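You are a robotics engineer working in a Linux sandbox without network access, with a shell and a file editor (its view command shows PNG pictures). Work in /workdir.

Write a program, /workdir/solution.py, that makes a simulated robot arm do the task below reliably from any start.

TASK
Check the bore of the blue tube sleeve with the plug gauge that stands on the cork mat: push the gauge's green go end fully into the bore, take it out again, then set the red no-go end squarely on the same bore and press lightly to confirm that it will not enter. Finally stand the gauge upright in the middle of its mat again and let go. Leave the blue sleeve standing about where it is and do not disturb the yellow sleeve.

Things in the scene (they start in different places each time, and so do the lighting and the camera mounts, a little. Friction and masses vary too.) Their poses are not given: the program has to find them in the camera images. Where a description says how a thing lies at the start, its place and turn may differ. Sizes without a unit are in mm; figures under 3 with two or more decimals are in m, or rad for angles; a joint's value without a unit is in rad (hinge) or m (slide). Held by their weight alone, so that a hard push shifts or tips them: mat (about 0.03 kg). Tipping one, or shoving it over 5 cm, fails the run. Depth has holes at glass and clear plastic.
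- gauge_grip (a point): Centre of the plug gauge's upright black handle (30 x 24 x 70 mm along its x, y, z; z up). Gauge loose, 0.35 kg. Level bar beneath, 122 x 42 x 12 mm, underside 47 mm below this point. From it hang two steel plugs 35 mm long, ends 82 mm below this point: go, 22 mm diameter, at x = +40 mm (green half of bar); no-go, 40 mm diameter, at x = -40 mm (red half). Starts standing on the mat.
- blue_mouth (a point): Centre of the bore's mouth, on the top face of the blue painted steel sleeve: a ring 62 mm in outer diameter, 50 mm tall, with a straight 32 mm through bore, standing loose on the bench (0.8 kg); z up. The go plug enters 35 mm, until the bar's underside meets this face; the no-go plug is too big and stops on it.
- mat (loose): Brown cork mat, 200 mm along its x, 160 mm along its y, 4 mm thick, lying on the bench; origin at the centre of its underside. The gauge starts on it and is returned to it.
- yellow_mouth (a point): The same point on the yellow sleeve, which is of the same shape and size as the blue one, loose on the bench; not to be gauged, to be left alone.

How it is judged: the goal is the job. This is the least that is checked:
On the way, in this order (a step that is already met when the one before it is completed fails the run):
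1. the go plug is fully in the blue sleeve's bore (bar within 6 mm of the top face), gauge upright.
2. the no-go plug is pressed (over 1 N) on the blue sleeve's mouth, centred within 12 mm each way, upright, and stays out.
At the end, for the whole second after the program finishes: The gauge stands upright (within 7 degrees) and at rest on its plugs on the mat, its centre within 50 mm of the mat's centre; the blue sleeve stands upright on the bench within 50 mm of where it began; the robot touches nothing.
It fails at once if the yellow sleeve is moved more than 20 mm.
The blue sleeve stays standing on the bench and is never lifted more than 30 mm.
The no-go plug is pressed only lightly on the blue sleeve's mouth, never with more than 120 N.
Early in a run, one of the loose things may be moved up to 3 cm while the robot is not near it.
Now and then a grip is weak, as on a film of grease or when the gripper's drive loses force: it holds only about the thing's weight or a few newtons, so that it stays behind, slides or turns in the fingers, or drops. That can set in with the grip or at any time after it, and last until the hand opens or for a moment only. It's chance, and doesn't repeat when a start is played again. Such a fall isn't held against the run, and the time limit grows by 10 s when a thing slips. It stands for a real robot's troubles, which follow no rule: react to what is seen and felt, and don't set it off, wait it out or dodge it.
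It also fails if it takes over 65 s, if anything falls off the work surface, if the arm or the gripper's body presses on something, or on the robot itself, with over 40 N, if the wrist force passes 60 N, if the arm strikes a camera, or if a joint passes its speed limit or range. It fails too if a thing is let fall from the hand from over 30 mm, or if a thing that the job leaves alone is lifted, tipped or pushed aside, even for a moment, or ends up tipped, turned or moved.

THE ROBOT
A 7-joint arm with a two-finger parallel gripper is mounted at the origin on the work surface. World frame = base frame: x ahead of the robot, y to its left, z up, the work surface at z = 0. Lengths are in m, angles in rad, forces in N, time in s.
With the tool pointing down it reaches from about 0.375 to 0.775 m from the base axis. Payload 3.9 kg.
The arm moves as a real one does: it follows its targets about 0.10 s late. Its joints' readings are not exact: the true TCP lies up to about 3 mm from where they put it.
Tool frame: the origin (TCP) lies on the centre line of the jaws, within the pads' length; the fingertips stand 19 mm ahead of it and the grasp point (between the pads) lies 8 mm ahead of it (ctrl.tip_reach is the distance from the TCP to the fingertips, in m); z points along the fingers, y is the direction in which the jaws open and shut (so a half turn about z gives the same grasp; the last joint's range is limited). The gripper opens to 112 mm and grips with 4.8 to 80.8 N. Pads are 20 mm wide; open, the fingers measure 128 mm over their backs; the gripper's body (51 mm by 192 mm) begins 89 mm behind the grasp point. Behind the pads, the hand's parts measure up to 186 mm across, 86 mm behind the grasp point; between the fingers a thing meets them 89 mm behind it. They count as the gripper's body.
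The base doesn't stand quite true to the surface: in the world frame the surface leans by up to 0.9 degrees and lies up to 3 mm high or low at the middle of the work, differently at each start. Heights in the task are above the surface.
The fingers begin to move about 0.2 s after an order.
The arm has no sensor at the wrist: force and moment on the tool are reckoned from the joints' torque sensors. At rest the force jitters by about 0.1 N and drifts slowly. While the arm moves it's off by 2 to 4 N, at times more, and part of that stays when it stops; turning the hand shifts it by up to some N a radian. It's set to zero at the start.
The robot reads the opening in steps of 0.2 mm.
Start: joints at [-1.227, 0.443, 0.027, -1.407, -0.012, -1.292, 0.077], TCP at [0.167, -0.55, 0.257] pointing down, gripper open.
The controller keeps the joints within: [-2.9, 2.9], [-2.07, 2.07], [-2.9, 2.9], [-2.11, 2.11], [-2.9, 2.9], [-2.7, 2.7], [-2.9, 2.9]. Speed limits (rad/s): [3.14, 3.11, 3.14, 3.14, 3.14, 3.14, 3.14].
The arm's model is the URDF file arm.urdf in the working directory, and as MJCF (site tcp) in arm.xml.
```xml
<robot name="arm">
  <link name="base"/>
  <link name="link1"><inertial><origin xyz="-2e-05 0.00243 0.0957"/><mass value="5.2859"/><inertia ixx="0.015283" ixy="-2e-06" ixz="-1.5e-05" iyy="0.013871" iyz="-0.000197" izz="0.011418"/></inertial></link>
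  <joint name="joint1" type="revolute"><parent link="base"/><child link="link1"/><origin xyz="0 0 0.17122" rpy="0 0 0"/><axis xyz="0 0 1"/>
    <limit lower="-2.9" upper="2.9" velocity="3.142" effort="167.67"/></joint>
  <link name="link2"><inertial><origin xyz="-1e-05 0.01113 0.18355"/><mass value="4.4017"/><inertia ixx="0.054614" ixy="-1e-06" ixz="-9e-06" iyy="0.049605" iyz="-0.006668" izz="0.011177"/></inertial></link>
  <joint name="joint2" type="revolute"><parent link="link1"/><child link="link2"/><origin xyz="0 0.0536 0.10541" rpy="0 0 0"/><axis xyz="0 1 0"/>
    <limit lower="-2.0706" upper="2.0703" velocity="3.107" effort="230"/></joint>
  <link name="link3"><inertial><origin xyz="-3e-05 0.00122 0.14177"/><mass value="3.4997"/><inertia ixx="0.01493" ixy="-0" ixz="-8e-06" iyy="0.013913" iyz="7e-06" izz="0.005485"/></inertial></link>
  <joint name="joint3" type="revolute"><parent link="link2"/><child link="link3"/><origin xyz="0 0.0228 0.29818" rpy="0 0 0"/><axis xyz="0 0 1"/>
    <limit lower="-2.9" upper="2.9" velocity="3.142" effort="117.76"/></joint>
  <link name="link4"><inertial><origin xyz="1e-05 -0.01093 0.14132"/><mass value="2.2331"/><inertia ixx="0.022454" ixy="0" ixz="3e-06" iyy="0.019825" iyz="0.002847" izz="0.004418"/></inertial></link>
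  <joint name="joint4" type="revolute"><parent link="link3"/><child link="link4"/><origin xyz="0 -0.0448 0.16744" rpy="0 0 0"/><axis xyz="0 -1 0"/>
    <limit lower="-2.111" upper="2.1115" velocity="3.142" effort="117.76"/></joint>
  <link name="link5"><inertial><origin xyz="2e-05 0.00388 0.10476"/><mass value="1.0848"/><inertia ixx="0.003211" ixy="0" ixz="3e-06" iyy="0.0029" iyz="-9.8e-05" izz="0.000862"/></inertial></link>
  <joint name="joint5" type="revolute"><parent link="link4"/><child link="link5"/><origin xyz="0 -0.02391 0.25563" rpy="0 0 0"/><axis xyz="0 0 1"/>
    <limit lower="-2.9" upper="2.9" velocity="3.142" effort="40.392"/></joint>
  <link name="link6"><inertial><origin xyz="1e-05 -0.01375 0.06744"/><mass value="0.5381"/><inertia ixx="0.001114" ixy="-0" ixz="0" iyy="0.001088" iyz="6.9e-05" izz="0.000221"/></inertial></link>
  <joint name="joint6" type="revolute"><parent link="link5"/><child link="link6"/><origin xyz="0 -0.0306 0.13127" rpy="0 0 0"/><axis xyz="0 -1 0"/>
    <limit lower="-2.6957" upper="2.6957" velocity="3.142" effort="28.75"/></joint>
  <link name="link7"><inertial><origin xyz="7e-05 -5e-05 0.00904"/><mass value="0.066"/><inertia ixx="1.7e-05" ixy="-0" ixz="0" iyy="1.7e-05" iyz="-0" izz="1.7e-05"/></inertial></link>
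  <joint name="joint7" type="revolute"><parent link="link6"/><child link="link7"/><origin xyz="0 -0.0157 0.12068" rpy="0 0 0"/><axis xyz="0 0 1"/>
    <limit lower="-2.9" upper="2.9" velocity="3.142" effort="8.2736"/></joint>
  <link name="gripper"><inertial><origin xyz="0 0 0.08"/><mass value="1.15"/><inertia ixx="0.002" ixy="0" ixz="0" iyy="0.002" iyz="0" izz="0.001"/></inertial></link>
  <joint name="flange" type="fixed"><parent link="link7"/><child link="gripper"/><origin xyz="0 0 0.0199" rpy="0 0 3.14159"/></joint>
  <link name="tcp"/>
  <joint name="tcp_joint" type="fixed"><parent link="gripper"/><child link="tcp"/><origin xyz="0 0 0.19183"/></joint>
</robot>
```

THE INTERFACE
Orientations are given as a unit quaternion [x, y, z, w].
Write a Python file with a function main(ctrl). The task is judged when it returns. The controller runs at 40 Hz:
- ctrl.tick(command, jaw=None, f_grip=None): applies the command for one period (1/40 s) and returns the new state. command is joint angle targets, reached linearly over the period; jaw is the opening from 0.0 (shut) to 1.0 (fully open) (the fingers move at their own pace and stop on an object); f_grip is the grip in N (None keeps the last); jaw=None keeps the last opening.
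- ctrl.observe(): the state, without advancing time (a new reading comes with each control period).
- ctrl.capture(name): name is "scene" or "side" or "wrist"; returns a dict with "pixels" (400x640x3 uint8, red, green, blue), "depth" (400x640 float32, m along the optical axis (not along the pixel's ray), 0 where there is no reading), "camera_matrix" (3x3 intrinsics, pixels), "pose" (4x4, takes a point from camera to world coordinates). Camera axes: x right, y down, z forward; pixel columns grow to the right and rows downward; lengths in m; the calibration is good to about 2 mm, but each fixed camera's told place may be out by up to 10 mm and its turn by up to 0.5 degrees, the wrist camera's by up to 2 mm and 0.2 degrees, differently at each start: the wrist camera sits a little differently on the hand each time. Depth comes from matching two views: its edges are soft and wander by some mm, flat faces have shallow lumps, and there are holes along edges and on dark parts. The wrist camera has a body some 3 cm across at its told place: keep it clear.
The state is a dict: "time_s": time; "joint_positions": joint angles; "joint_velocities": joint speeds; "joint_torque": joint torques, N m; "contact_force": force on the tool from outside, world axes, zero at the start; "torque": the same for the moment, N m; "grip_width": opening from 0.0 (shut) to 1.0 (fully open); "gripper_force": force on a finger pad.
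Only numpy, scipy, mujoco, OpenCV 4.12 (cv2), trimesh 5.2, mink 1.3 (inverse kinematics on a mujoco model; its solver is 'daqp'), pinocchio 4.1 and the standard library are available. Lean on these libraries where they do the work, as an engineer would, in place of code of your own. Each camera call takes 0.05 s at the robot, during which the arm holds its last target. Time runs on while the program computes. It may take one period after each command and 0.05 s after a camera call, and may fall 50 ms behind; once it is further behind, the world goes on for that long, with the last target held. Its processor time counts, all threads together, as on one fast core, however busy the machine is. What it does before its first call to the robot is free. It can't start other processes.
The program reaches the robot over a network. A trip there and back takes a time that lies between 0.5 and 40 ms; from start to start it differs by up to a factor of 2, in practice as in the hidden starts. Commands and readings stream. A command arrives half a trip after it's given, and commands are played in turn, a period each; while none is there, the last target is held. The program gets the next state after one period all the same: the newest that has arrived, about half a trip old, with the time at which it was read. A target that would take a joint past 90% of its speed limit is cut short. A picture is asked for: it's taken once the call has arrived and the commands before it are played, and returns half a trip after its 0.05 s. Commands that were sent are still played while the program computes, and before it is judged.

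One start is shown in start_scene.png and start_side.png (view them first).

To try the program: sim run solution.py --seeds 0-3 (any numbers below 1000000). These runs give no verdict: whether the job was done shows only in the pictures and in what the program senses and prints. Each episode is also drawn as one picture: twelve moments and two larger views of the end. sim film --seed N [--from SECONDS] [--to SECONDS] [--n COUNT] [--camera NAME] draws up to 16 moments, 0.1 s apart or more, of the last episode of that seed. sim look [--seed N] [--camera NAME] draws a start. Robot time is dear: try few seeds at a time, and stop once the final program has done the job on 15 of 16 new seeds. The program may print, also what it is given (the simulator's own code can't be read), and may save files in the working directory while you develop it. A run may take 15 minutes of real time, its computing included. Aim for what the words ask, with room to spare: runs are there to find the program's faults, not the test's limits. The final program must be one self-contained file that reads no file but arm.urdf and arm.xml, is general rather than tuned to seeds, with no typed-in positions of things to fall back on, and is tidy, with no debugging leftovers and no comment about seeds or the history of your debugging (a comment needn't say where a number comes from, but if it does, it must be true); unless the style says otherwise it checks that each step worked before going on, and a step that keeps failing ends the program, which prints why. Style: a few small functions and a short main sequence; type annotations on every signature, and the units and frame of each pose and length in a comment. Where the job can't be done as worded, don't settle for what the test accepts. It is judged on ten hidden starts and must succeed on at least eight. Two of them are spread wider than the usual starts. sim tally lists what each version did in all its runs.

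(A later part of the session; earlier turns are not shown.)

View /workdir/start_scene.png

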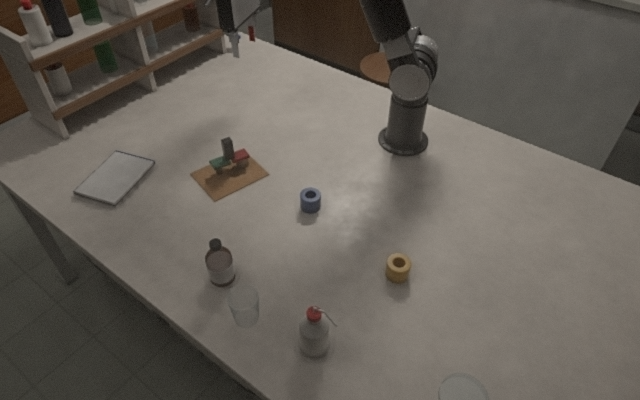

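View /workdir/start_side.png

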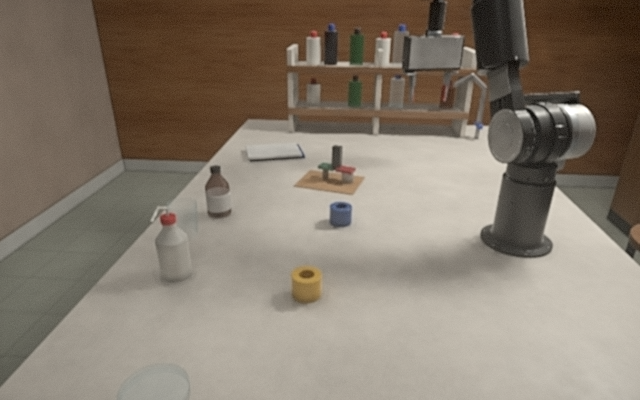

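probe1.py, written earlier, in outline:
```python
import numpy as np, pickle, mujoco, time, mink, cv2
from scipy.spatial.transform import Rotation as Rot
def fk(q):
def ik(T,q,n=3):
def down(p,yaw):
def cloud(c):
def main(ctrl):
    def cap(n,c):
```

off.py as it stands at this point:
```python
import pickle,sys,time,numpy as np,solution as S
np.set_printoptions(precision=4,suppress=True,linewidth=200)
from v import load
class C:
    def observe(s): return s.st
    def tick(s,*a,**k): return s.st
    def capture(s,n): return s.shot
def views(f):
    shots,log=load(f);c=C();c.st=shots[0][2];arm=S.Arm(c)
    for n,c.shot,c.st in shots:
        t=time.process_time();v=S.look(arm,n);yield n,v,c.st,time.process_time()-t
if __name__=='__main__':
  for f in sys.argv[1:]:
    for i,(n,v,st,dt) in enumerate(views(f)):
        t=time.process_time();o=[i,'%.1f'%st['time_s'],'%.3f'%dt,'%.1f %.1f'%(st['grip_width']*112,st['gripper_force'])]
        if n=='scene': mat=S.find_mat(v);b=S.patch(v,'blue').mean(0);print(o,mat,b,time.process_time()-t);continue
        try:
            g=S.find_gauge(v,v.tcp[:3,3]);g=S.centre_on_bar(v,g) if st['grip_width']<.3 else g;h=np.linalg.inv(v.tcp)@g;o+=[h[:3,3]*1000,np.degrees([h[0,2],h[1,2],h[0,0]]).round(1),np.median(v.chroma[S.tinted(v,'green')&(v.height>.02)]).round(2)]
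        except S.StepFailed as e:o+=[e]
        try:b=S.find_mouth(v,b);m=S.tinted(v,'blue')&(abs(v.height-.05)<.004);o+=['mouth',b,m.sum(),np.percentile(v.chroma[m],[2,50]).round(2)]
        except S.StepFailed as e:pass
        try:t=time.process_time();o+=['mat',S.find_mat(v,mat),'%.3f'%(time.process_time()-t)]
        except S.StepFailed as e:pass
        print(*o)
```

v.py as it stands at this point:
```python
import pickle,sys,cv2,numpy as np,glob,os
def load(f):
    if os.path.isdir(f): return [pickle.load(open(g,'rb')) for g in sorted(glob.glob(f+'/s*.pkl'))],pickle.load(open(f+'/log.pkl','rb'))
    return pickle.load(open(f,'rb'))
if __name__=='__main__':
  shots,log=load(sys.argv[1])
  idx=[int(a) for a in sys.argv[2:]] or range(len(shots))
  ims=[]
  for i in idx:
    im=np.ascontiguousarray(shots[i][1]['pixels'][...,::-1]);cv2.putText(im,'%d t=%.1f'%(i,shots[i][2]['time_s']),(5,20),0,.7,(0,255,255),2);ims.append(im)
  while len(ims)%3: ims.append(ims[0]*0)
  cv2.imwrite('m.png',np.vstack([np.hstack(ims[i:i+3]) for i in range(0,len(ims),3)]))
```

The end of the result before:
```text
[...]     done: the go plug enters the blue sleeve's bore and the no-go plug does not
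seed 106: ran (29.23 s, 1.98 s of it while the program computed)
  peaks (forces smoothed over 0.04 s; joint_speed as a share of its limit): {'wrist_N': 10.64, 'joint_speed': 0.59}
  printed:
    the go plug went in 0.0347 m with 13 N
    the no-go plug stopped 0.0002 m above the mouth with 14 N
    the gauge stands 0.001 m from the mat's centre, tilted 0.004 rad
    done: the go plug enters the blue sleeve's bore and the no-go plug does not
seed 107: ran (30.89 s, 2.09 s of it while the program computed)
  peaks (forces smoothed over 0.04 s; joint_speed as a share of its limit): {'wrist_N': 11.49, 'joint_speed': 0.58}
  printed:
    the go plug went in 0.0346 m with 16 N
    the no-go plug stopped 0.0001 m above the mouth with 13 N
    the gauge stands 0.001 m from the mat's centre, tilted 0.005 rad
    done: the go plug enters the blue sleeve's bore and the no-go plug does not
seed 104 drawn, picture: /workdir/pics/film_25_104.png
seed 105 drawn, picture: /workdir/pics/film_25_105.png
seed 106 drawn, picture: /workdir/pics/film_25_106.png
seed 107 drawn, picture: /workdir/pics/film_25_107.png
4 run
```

```bash
cd /workdir; sim run solution.py --seeds 108-111
```

```text
seed 108: ran (32.63 s, 2.38 s of it while the program computed)
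  peaks (forces smoothed over 0.04 s; joint_speed as a share of its limit): {'wrist_N': 11.56, 'joint_speed': 0.59}
  printed:
    the go plug went in 0.0345 m with 14 N
    the no-go plug stopped 0.0004 m above the mouth with 12 N
    the gauge stands 0.002 m from the mat's centre, tilted 0.005 rad
    done: the go plug enters the blue sleeve's bore and the no-go plug does not
seed 109: ran (31.57 s, 2.2 s of it while the program computed)
  peaks (forces smoothed over 0.04 s; joint_speed as a share of its limit): {'wrist_N': 10.38, 'joint_speed': 0.6}
  printed:
    the go plug went in 0.0349 m with 13 N
    the no-go plug stopped -0.0001 m above the mouth with 14 N
    the gauge stands 0.001 m from the mat's centre, tilted 0.009 rad
    done: the go plug enters the blue sleeve's bore and the no-go plug does not
seed 110: ran (33.57 s, 2.26 s of it while the program computed)
  peaks (forces smoothed over 0.04 s; joint_speed as a share of its limit): {'wrist_N': 11.9, 'joint_speed': 0.51}
  printed:
    the go plug went in 0.0351 m with 15 N
    the no-go plug stopped -0.0004 m above the mouth with 13 N
    the gauge stands 0.002 m from the mat's centre, tilted 0.001 rad
    done: the go plug enters the blue sleeve's bore and the no-go plug does not
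seed 111: ran (32.69 s, 2.02 s of it while the program computed)
  peaks (forces smoothed over 0.04 s; joint_speed as a share of its limit): {'wrist_N': 15.24, 'joint_speed': 0.31}
  printed:
    the go plug went in 0.0347 m with 18 N
    the no-go plug stopped 0.0000 m above the mouth with 16 N
    the gauge stands 0.001 m from the mat's centre, tilted 0.002 rad
    done: the go plug enters the blue sleeve's bore and the no-go plug does not
seed 108 drawn, picture: /workdir/pics/film_29_108.png
seed 109 drawn, picture: /workdir/pics/film_29_109.png
seed 110 drawn, picture: /workdir/pics/film_29_110.png
seed 111 drawn, picture: /workdir/pics/film_29_111.png
4 run
```

```bash
cd /workdir; sim run solution.py --seeds 112-115; cat > mont.py <<'E'
import cv2,glob,numpy as np,sys
rows=[]
for s in sys.argv[1:]:
    im=cv2.imread(glob.glob(f'pics/film_*_{s}.png')[0]);a=im[:225,:300];b=im[450:675,900:]
    t=np.hstack([a,b,np.clip(cv2.absdiff(a,b).astype(int)*4,0,255).astype('u1')]);cv2.putText(t,s,(610,215),0,.6,(0,255,255),2);rows.append(t)
cv2.imwrite('m.png',np.vstack([np.hstack(rows[i:i+2]) for i in range(0,len(rows),2)]))
E
python mont.py $(seq 100 115)
```

View /workdir/m.png

```text
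seed 112: ran (30.37 s, 2.08 s of it while the program computed)
  peaks (forces smoothed over 0.04 s; joint_speed as a share of its limit): {'wrist_N': 12.2, 'joint_speed': 0.58}
  printed:
    the go plug went in 0.0350 m with 11 N
    the no-go plug stopped -0.0003 m above the mouth with 11 N
    the gauge stands 0.001 m from the mat's centre, tilted 0.010 rad
    done: the go plug enters the blue sleeve's bore and the no-go plug does not
seed 113: ran (51.22 s, 3.47 s of it while the program computed)
  peaks (forces smoothed over 0.04 s; joint_speed as a share of its limit): {'wrist_N': 38.65, 'joint_speed': 0.61}
  printed:
    check_go at 13.5 s: the go plug went in 0.0241 m with 10 N, and is not seated
    check_go at 20.5 s: the gauge slid 0.006 m and turned 0.13 rad in the hand
    the go plug went in 0.0349 m with 13 N
    the no-go plug stopped -0.0001 m above the mouth with 13 N
    the gauge stands 0.001 m from the mat's centre, tilted 0.003 rad
    done: the go plug enters the blue sleeve's bore and the no-go plug does not
seed 114: ran (31.04 s, 2.28 s of it while the program computed)
  peaks (forces smoothed over 0.04 s; joint_speed as a share of its limit): {'wrist_N': 11.81, 'joint_speed': 0.51}
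  printed:
    the go plug went in 0.0349 m with 9 N
    the no-go plug stopped 0.0001 m above the mouth with 15 N
    the gauge stands 0.001 m from the mat's centre, tilted 0.003 rad
    done: the go plug enters the blue sleeve's bore and the no-go plug does not
seed 115: ran (30.71 s, 2.07 s of it while the program computed)
  peaks (forces smoothed over 0.04 s; joint_speed as a share of its limit): {'wrist_N': 9.53, 'joint_speed': 0.35}
  printed:
    the go plug went in 0.0348 m with 13 N
    the no-go plug stopped 0.0000 m above the mouth with 12 N
    the gauge stands 0.001 m from the mat's centre, tilted 0.005 rad
    done: the go plug enters the blue sleeve's bore and the no-go plug does not
seed 112 drawn, picture: /workdir/pics/film_33_112.png
seed 113 drawn, picture: /workdir/pics/film_33_113.png
seed 114 drawn, picture: /workdir/pics/film_33_114.png
seed 115 drawn, picture: /workdir/pics/film_33_115.png
4 run
```

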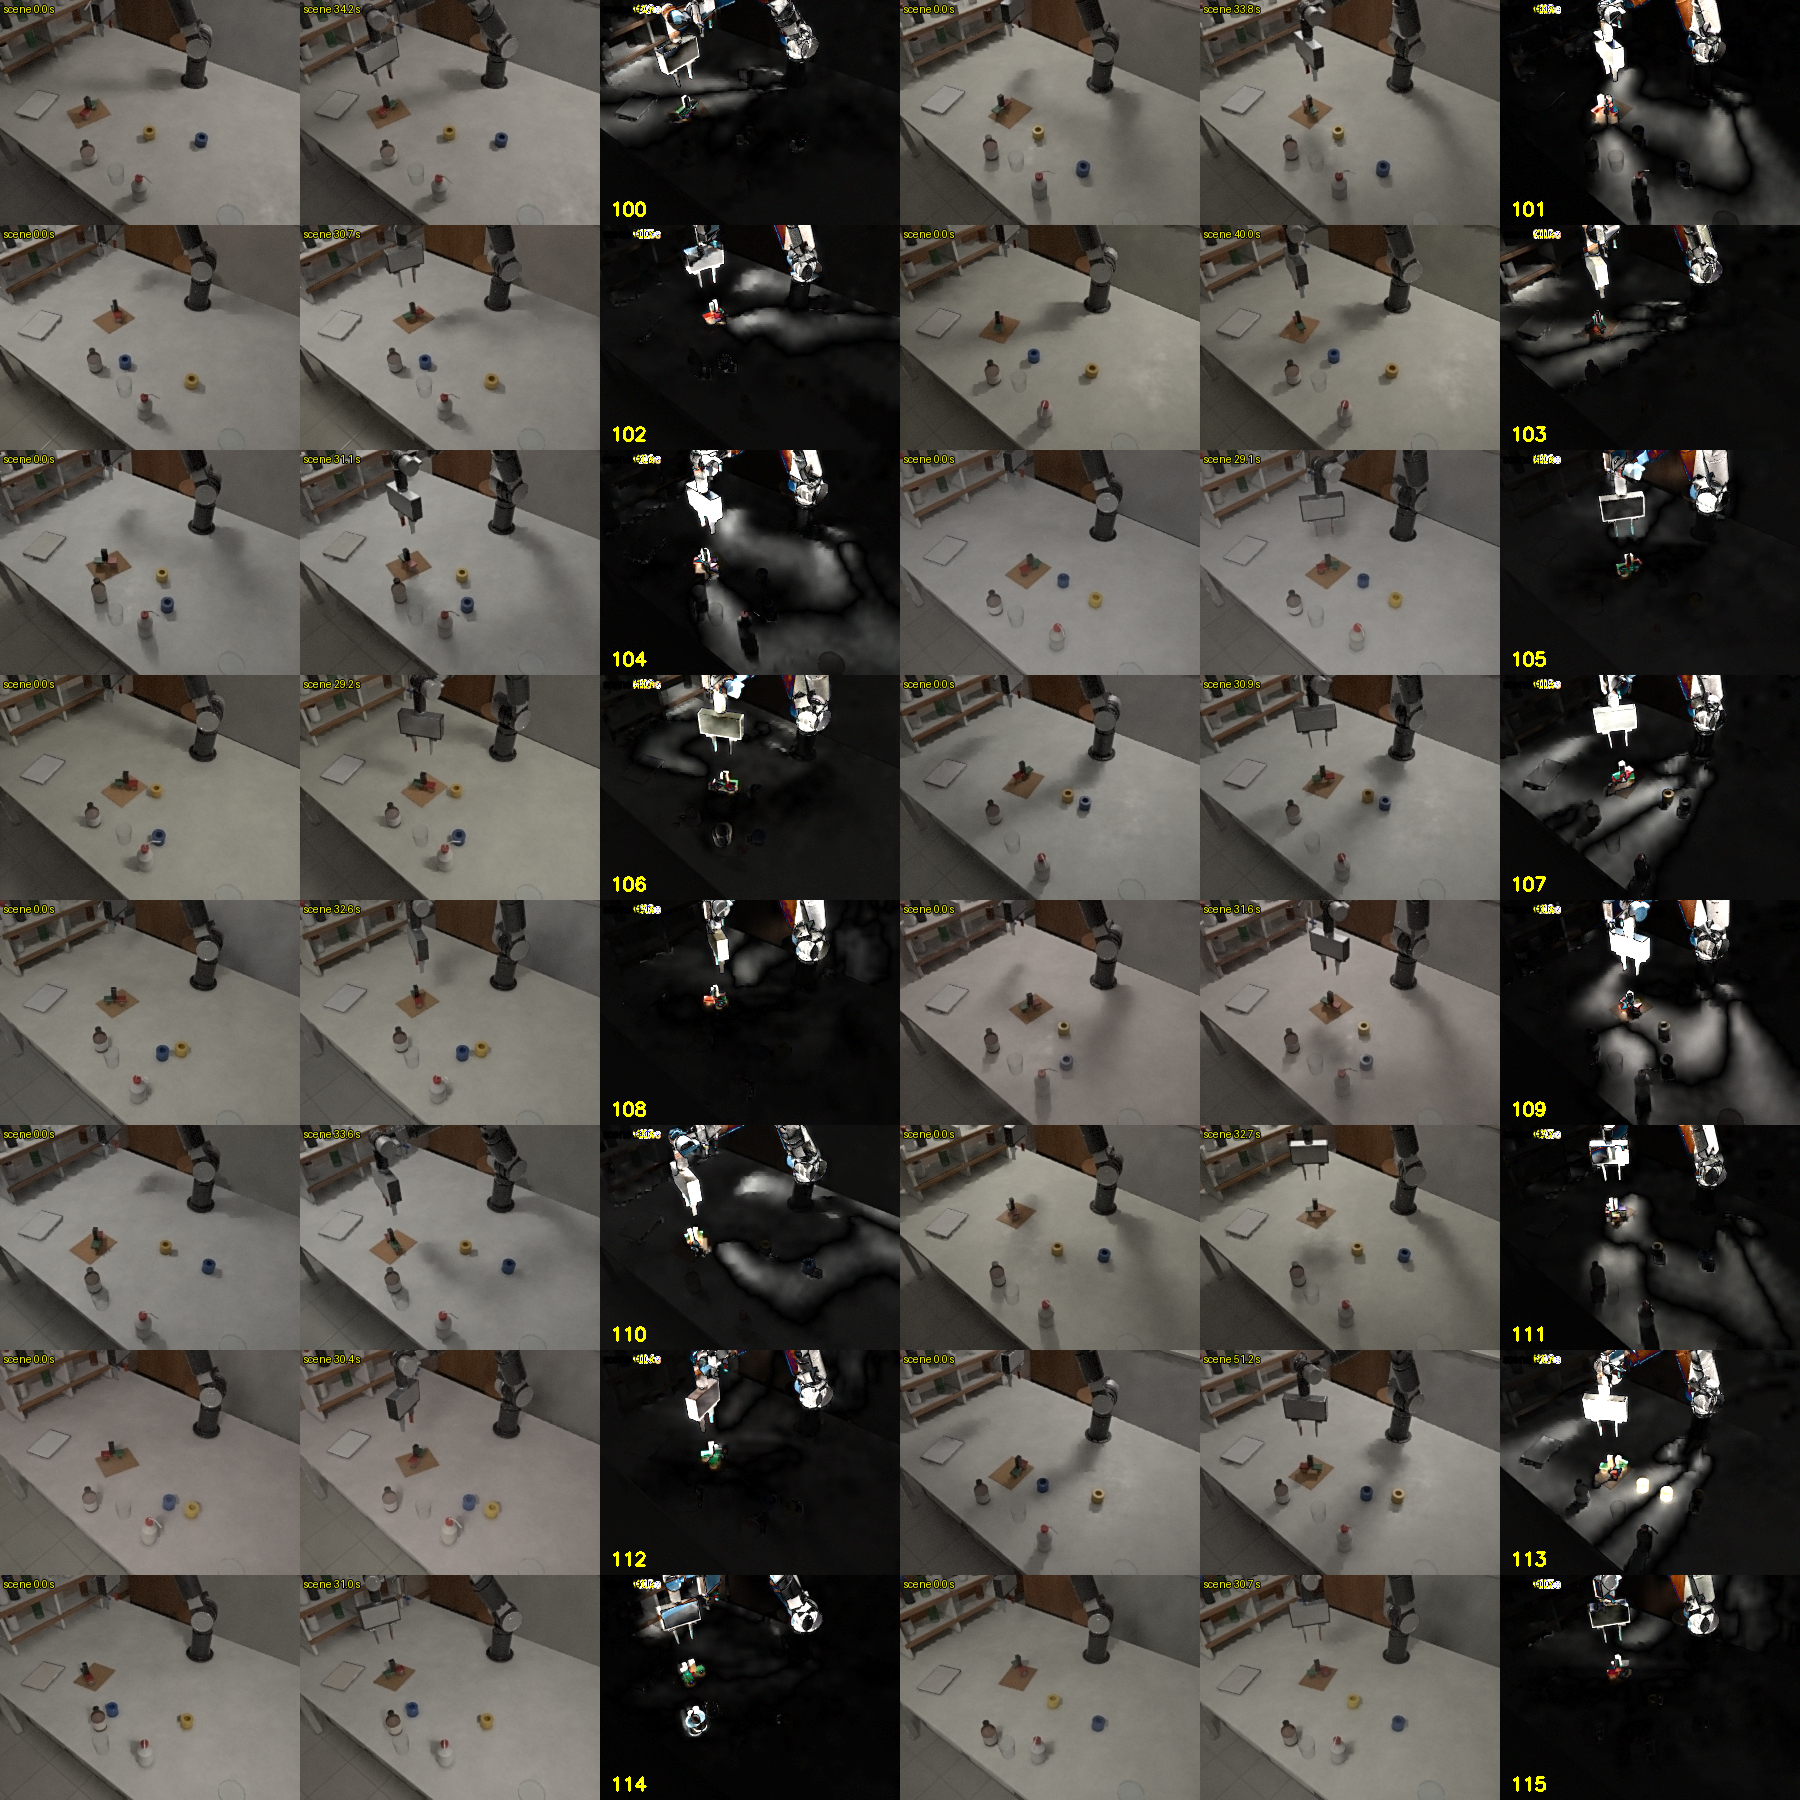

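```bash
cd /workdir; sim film --seed 113 --from 6.5 --to 11 --n 16 --camera side;  sim film --seed 114 --from 0 --to 30 --n 16 --camera scene; sim film --seed 106 --from 0 --to 28 --n 16 --camera scene
```

View /workdir/pics/film_33_113.png

View /workdir/pics/film_33_114.png

View /workdir/pics/film_25_106.png

```text
picture: /workdir/pics/part_3_113.png
picture: /workdir/pics/part_4_114.png
picture: /workdir/pics/part_5_106.png
```

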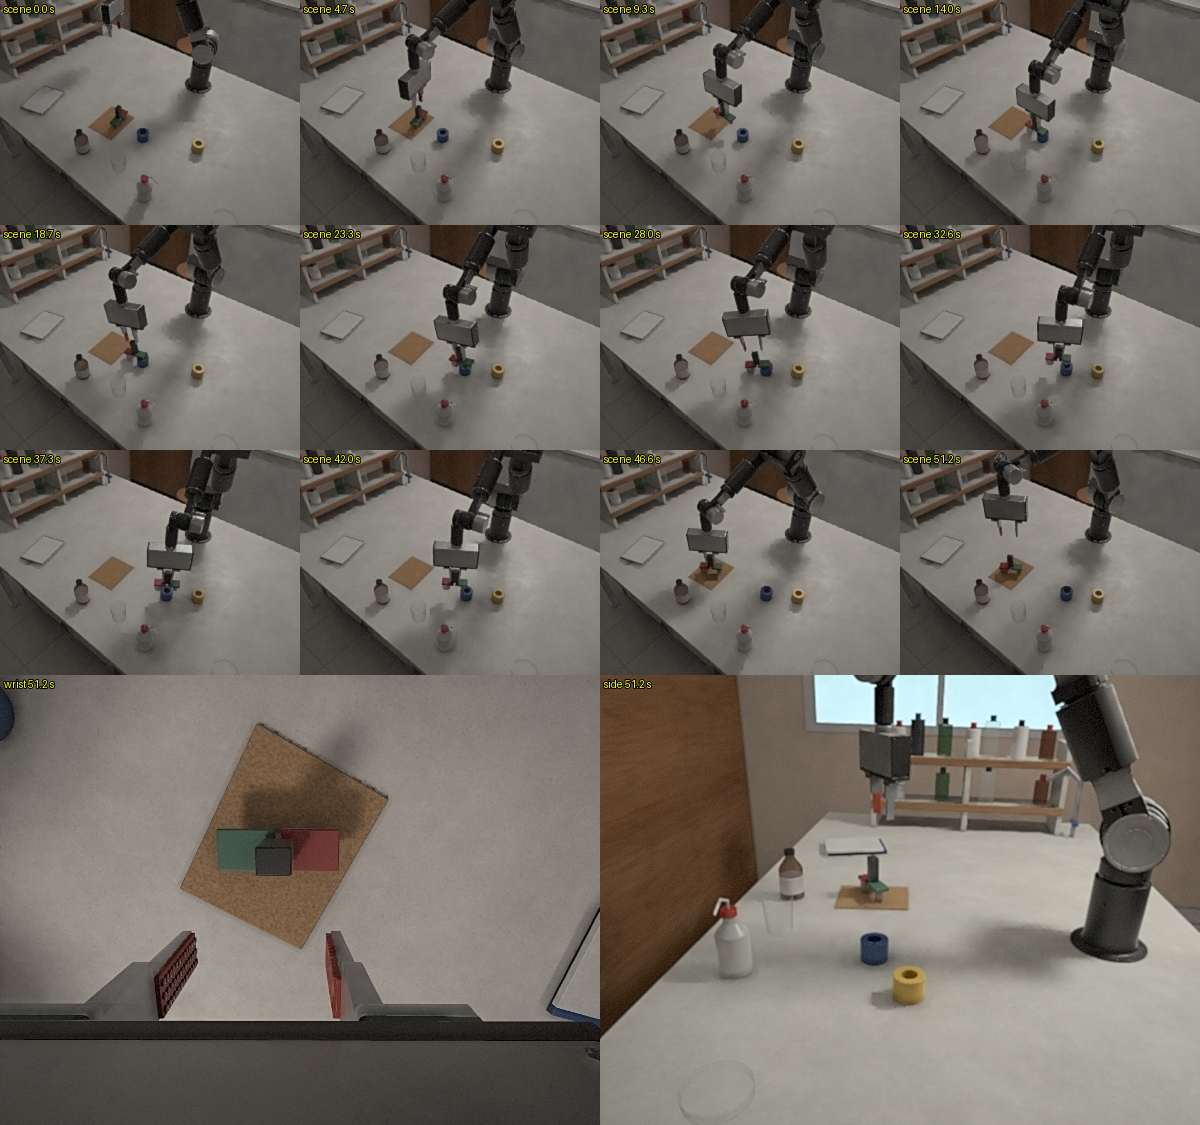

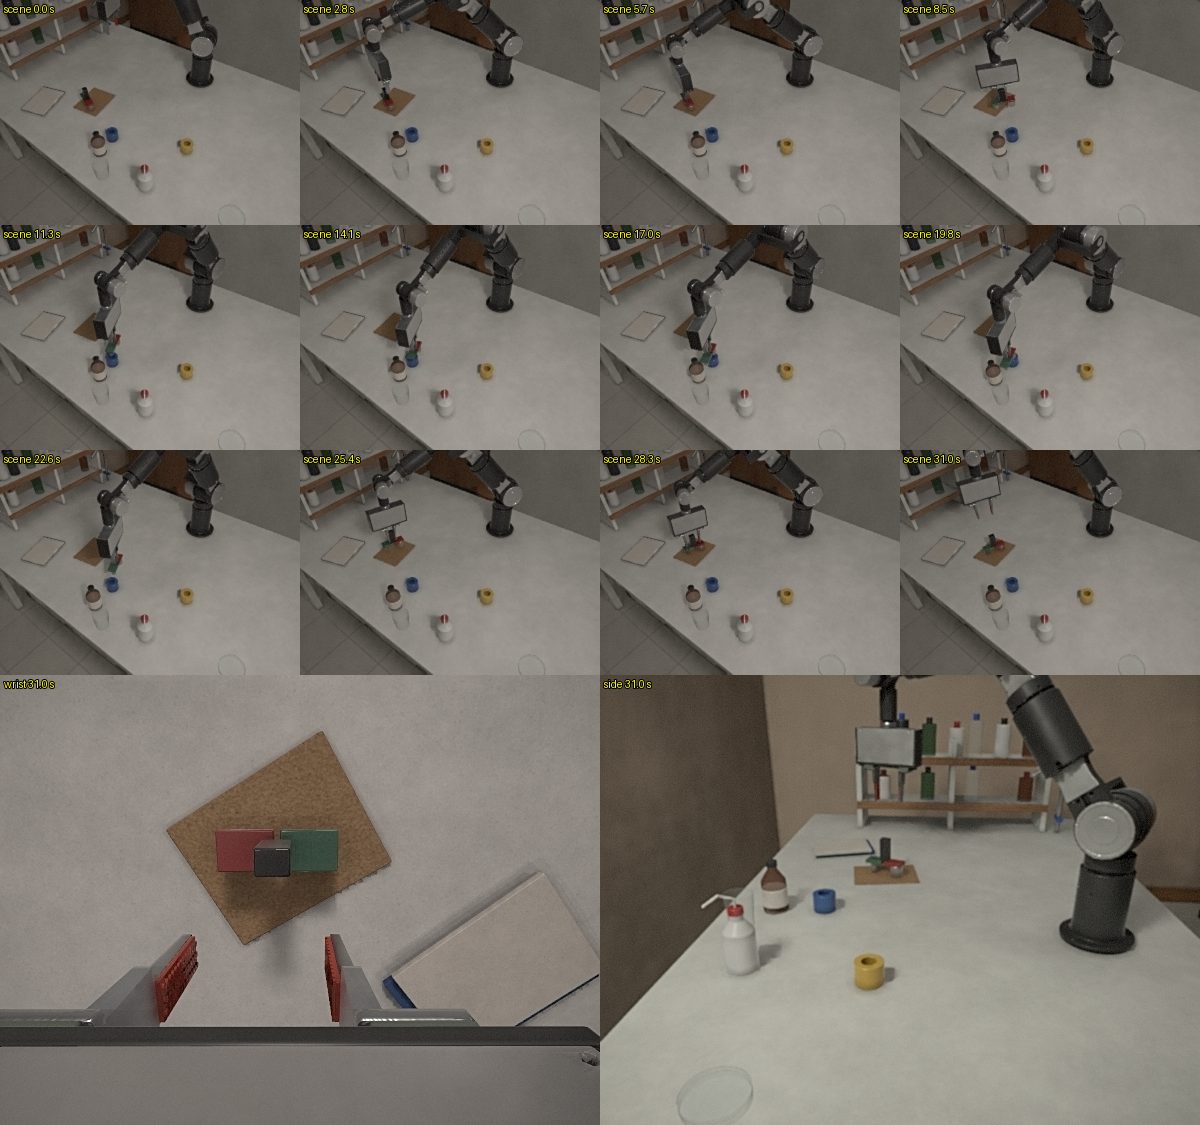

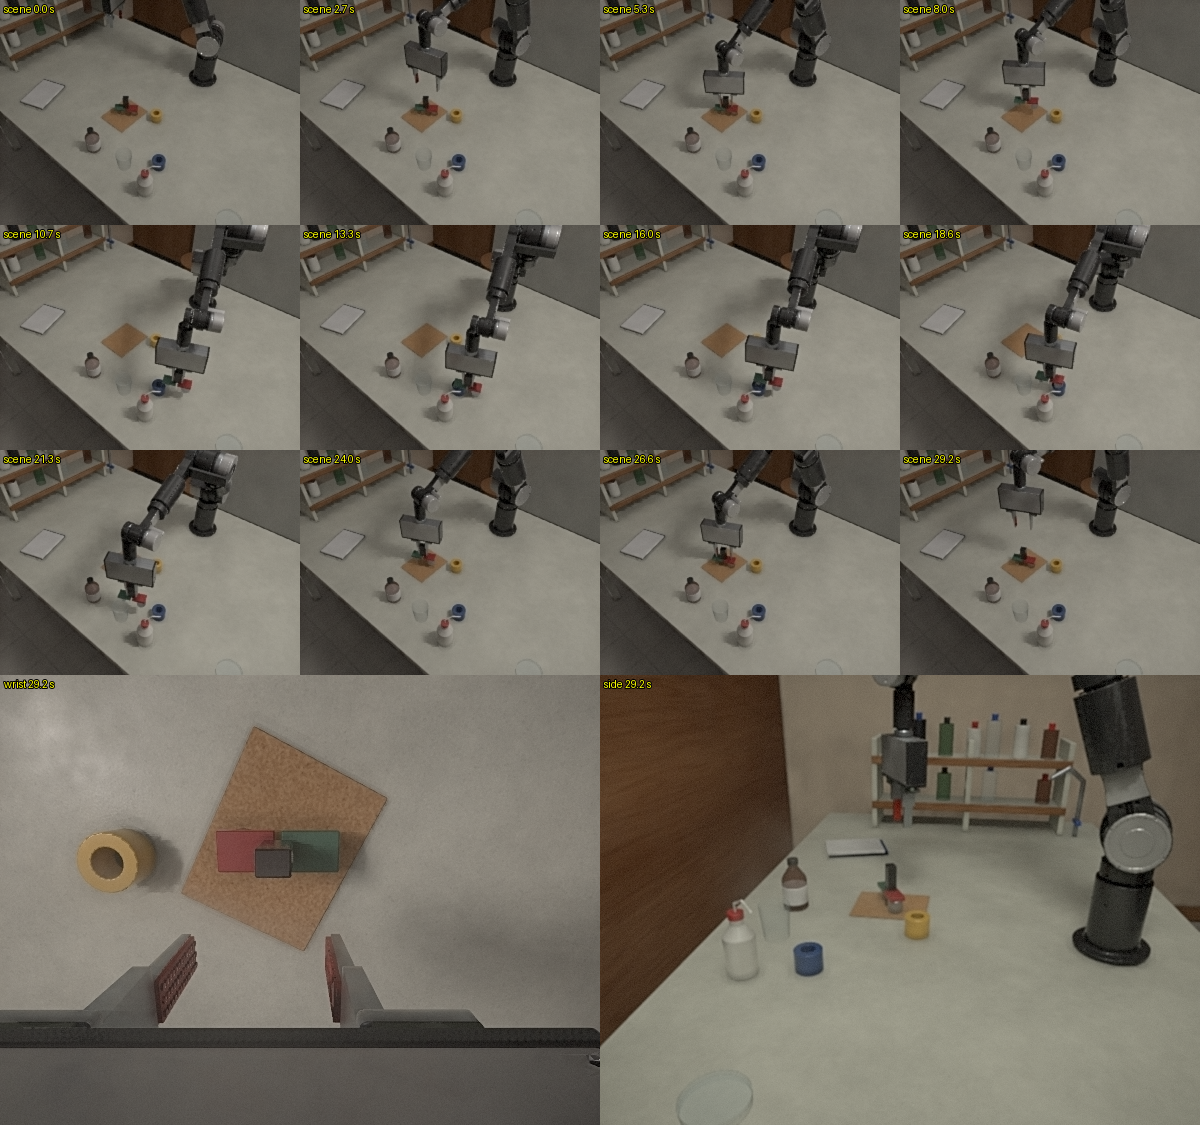

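```bash
cd /workdir; echo '{}' > inj.json; sim film --seed 113 --from 11.5 --to 22 --n 16 --camera wrist; cat > probe2.py <<'E'
import pickle,time
def main(ctrl):
    st=ctrl.observe()
    pickle.dump(([(n,ctrl.capture(n),st) for n in('scene','side')],[]),open('data/st_%d.pkl'%int(abs(ctrl.capture('scene')['pose'][0,3])*1e6),'wb'))
E
for s in 114 106 102 104; do sim run probe2.py --seeds $s >/dev/null; mv $(ls -t data/st_*.pkl|head -1) data/start$s.pk; done; ls pics | grep part
```

View /workdir/pics/part_6_113.png

```text
picture: /workdir/pics/part_6_113.png
part_0_12.png
part_1_11.png
part_2_16.png
part_3_113.png
part_4_114.png
part_5_106.png
part_6_113.png
```

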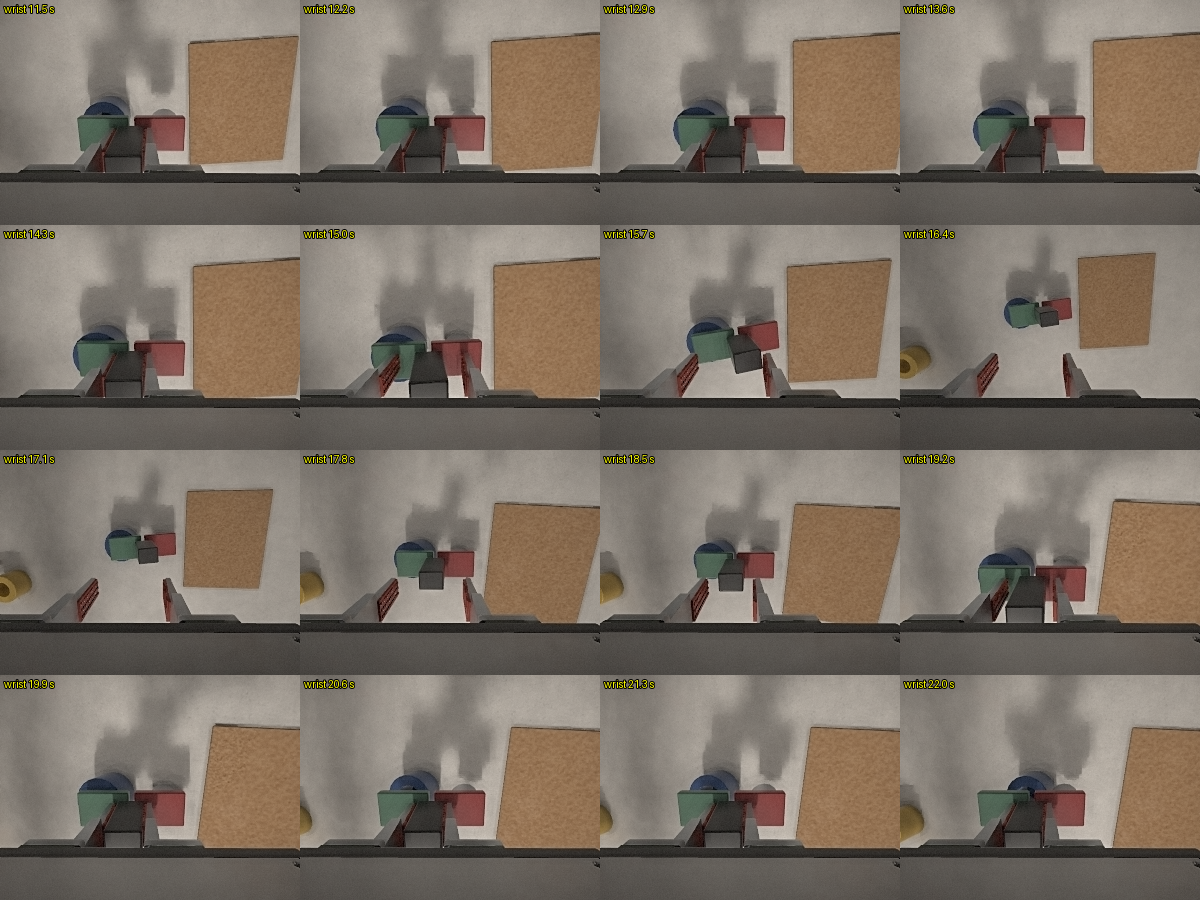

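```bash
cd /workdir; sim run dev.py --seeds 113; python - <<'E'
import pickle,cv2,numpy as np
from probe1 import cloud
rows=[]
for s in (114,106,104):
    c=pickle.load(open(f'data/start{s}.pk','rb'))[0][0][1];P=cloud(c);h=np.clip((P[...,2]+.01)/.2,0,1);im=cv2.applyColorMap((h*255).astype('u1'),cv2.COLORMAP_TURBO);im[c['depth']==0]=0
    im[cv2.morphologyEx((c['depth']==0).astype('u1'),cv2.MORPH_OPEN,np.ones((7,7)))>0]=255
    rows.append(np.hstack([c['pixels'][...,::-1],im]))
cv2.imwrite('m.png',np.vstack(rows))
E
```

View /workdir/m.png

```text
seed 113: ran (51.21 s, 3.53 s of it while the program computed)
  peaks (forces smoothed over 0.04 s; joint_speed as a share of its limit): {'wrist_N': 37.54, 'joint_speed': 0.64}
  printed:
       > pick_up 2.2 [ 0.566 -0.15   0.087] tilt 0.00
    check_go at 13.4 s: the go plug went in 0.0239 m with 12 N, and is not seated
       > above_rest 13.5 [ 0.572 -0.03   0.103] tilt 0.13
       > let_go 14.3 [ 0.572 -0.025  0.086] tilt 0.02
       > pick_up 16.6 [ 0.573 -0.037  0.094] tilt 0.22
    check_go at 20.3 s: the gauge slid 0.007 m and turned 0.13 rad in the hand
       > above_rest 20.5 [ 0.574 -0.04   0.129] tilt 0.35
       > let_go 24.5 [0.553 0.126 0.12 ] tilt 0.01
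       > pick_up 26.7 [0.566 0.092 0.094] tilt 0.22
    the go plug went in 0.0349 m with 12 N
    the no-go plug stopped -0.0001 m above the mouth with 11 N
       > let_go 47.5 [ 0.588 -0.189  0.116] tilt 0.00
    the gauge stands 0.002 m from the mat's centre, tilted 0.002 rad
    done: the go plug enters the blue sleeve's bore and the no-go plug does not
    data/r_2236802
seed 113 drawn, picture: /workdir/pics/film_38_113.png
1 run
```

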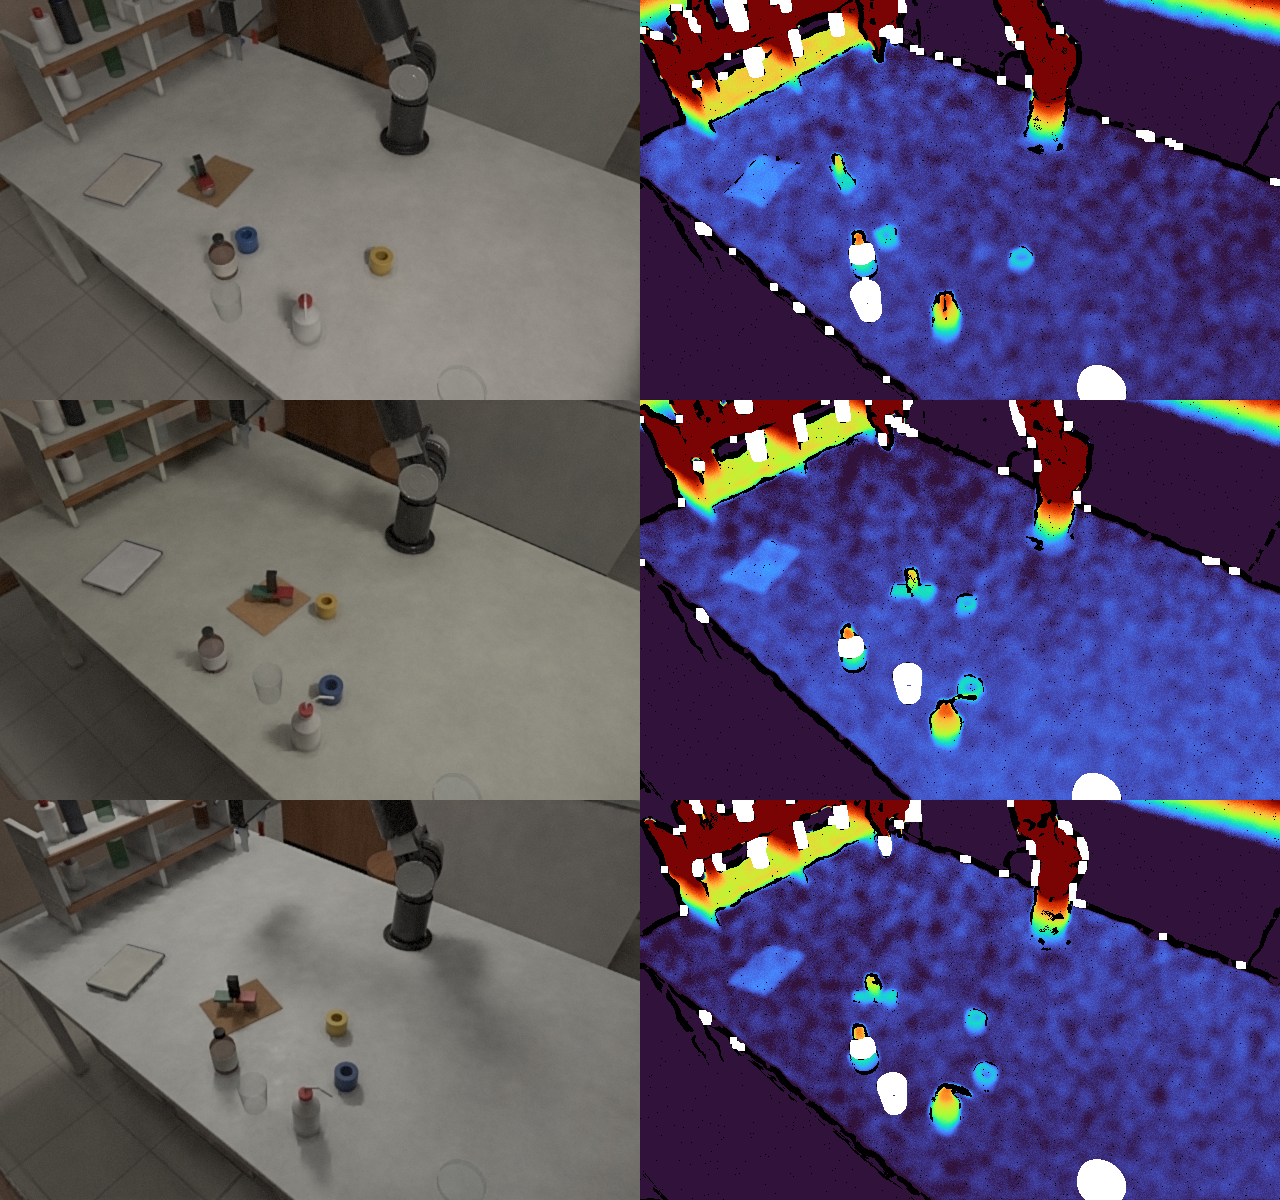

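```bash
cd /workdir; OMP_NUM_THREADS=1 python off.py data/r_2236802 | cut -c1-130 | head -24; python v.py data/r_2236802 9 10 11 12 13 14 15 16 17
```

View /workdir/m.png

```text
[0, '0.2', '0.023', '112.0 0.0'] [ 0.5844 -0.1891  0.0729] [0.5695 0.0146 0.0374] 0.00984477899999997
1 2.1 0.023 112.0 0.0 [ 29.8178   8.023  163.5175] [ 0.3 -0.2 50.1] 0.11 mouth [0.5695 0.0146 0.0516] 1395 [0.21 0.34] mat [ 0.586
2 3.5 0.025 112.0 0.0 [ 4.0017  2.4607 73.6114] [ 0.4 -0.3 -0.4] 0.11 mat [ 0.5854 -0.189   0.0874] 0.037
3 6.1 0.021 29.7 45.0 [ 0.5022  0.6132 -7.1488] [0.3 0.1 0.2] 0.11 mat [ 0.5859 -0.1893  0.0872] 0.043
4 6.8 0.021 29.7 45.0 [ 0.602   0.3535 -7.1382] [0.2 0.1 0. ] 0.11 mat [ 0.5855 -0.1895  0.0922] 0.050
5 7.4 0.020 29.7 45.0 [ 0.5617  0.6784 -7.1302] [0.1 0.2 0. ] 0.11 mat [ 0.5855 -0.1892  0.0854] 0.043
6 9.2 0.021 29.7 45.0 [ 0.4643  0.7199 -6.9183] [0.  0.1 0.3] 0.17 mouth [0.5706 0.0146 0.0514] 3153 [0.17 0.37] mat [ 0.5873 -0.1
7 9.9 0.022 29.7 45.0 [ 0.5344  0.0994 -7.1139] [ 0.1  0.1 -0. ] 0.19 mouth [0.5706 0.0153 0.0513] 1903 [0.19 0.39] mat [ 0.5873 -
8 10.7 0.020 29.7 45.0 [ 0.4786  0.7206 -7.1275] [ 0.3  0.1 -0.3] 0.22 mouth [0.5704 0.0146 0.0511] 1133 [0.21 0.33] mat [ 0.5871 
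9 13.5 0.020 29.7 45.0 [  0.4739   4.2827 -12.4003] [ 0.6  7.2 -0.6] 0.16 mouth [0.5738 0.0179 0.0511] 899 [0.16 0.25] mat [ 0.584
10 13.8 0.020 29.7 45.0 [  0.5742   4.2342 -12.2733] [ 0.6  7.2 -0.2] 0.17 mouth [0.5738 0.0179 0.0513] 833 [0.16 0.25] mat [ 0.58
11 16.5 0.022 70.1 0.0 [ 34.2541  13.3119 158.9298] [-0.7 12.6 -6.6] 0.17 mouth [0.5693 0.0163 0.0517] 456 [0.12 0.19] mat [ 0.586
12 17.5 0.020 70.1 0.0 [ 1.6922 -2.0419 74.9141] [ 0.2 -0.1 -0.2] 0.2 mouth [0.571  0.0162 0.0517] 538 [0.13 0.2 ] mat [ 0.5884 -0
13 19.8 0.020 29.7 45.0 [-0.0039 -0.2954 -7.2922] [-0.1 -0.2 -0.2] 0.25 mouth [0.5718 0.0141 0.0515] 1066 [0.16 0.26] mat [ 0.5844
14 20.4 0.019 29.7 45.0 [  0.1743   3.7401 -12.7314] [ 0.1  7.  -0.4] 0.21 mouth [0.5688 0.0161 0.0516] 1107 [0.18 0.3 ] mat [ 0.5
15 20.7 0.019 29.7 45.0 [ 0.0352 -0.7357 -7.3032] [-0.1 -0.1 -0.1] 0.24 mouth [0.5689 0.0152 0.0515] 1135 [0.17 0.3 ] mat [ 0.5872
16 23.4 0.022 29.7 45.0 [ 0.0692  0.6155 -7.3777] [-0.  -0.2 -0.4] 0.12 mouth [0.5867 0.14   0.0521] 419 [0.12 0.21] mat [ 0.5378 
17 23.9 0.023 29.7 45.0 [-0.3027 -1.0026 -6.8026] [-0.1  0.1 -0.2] 0.13 mouth [0.5854 0.1452 0.0518] 492 [0.13 0.25] mat [ 0.5867 
18 26.7 0.022 70.1 0.0 [ 38.8833  34.4465 158.176 ] [  3.4  11.9 -24.2] 0.15 mouth [0.538  0.1398 0.0525] 490 [0.11 0.21] mat [ 0.
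19 27.6 0.022 70.1 0.0 [ 1.6317 -0.5114 73.7753] [ 0.5  0.2 -1.2] 0.13 mouth [0.5393 0.1413 0.0526] 552 [0.09 0.15] mat [ 0.5875 -
20 29.9 0.024 29.7 45.0 [ 0.2085  0.3648 -7.2361] [ 0.2 -0.1  0.2] 0.13 mouth [0.5403 0.1423 0.0524] 1018 [0.1  0.17] mat [ 0.6626
21 30.6 0.022 29.7 45.0 [ 0.5233  0.5252 -7.2093] [ 0.4 -0.  -0. ] 0.12 mouth [0.5397 0.1399 0.0524] 1103 [0.11 0.19] mat [ 0.587 
22 31.3 0.022 29.7 45.0 [ 0.3992  0.6404 -7.1613] [ 0.2 -0.2 -0. ] 0.12 mouth [0.5388 0.1402 0.0525] 1274 [0.12 0.24] mat [ 0.5871
23 31.9 0.022 29.7 45.0 [ 0.2564 -1.0193 -7.4411] [ 0.3  0.1 -0.2] 0.14 mouth [0.5392 0.1405 0.052 ] 1138 [0.15 0.23] mat [ 0.5867
```

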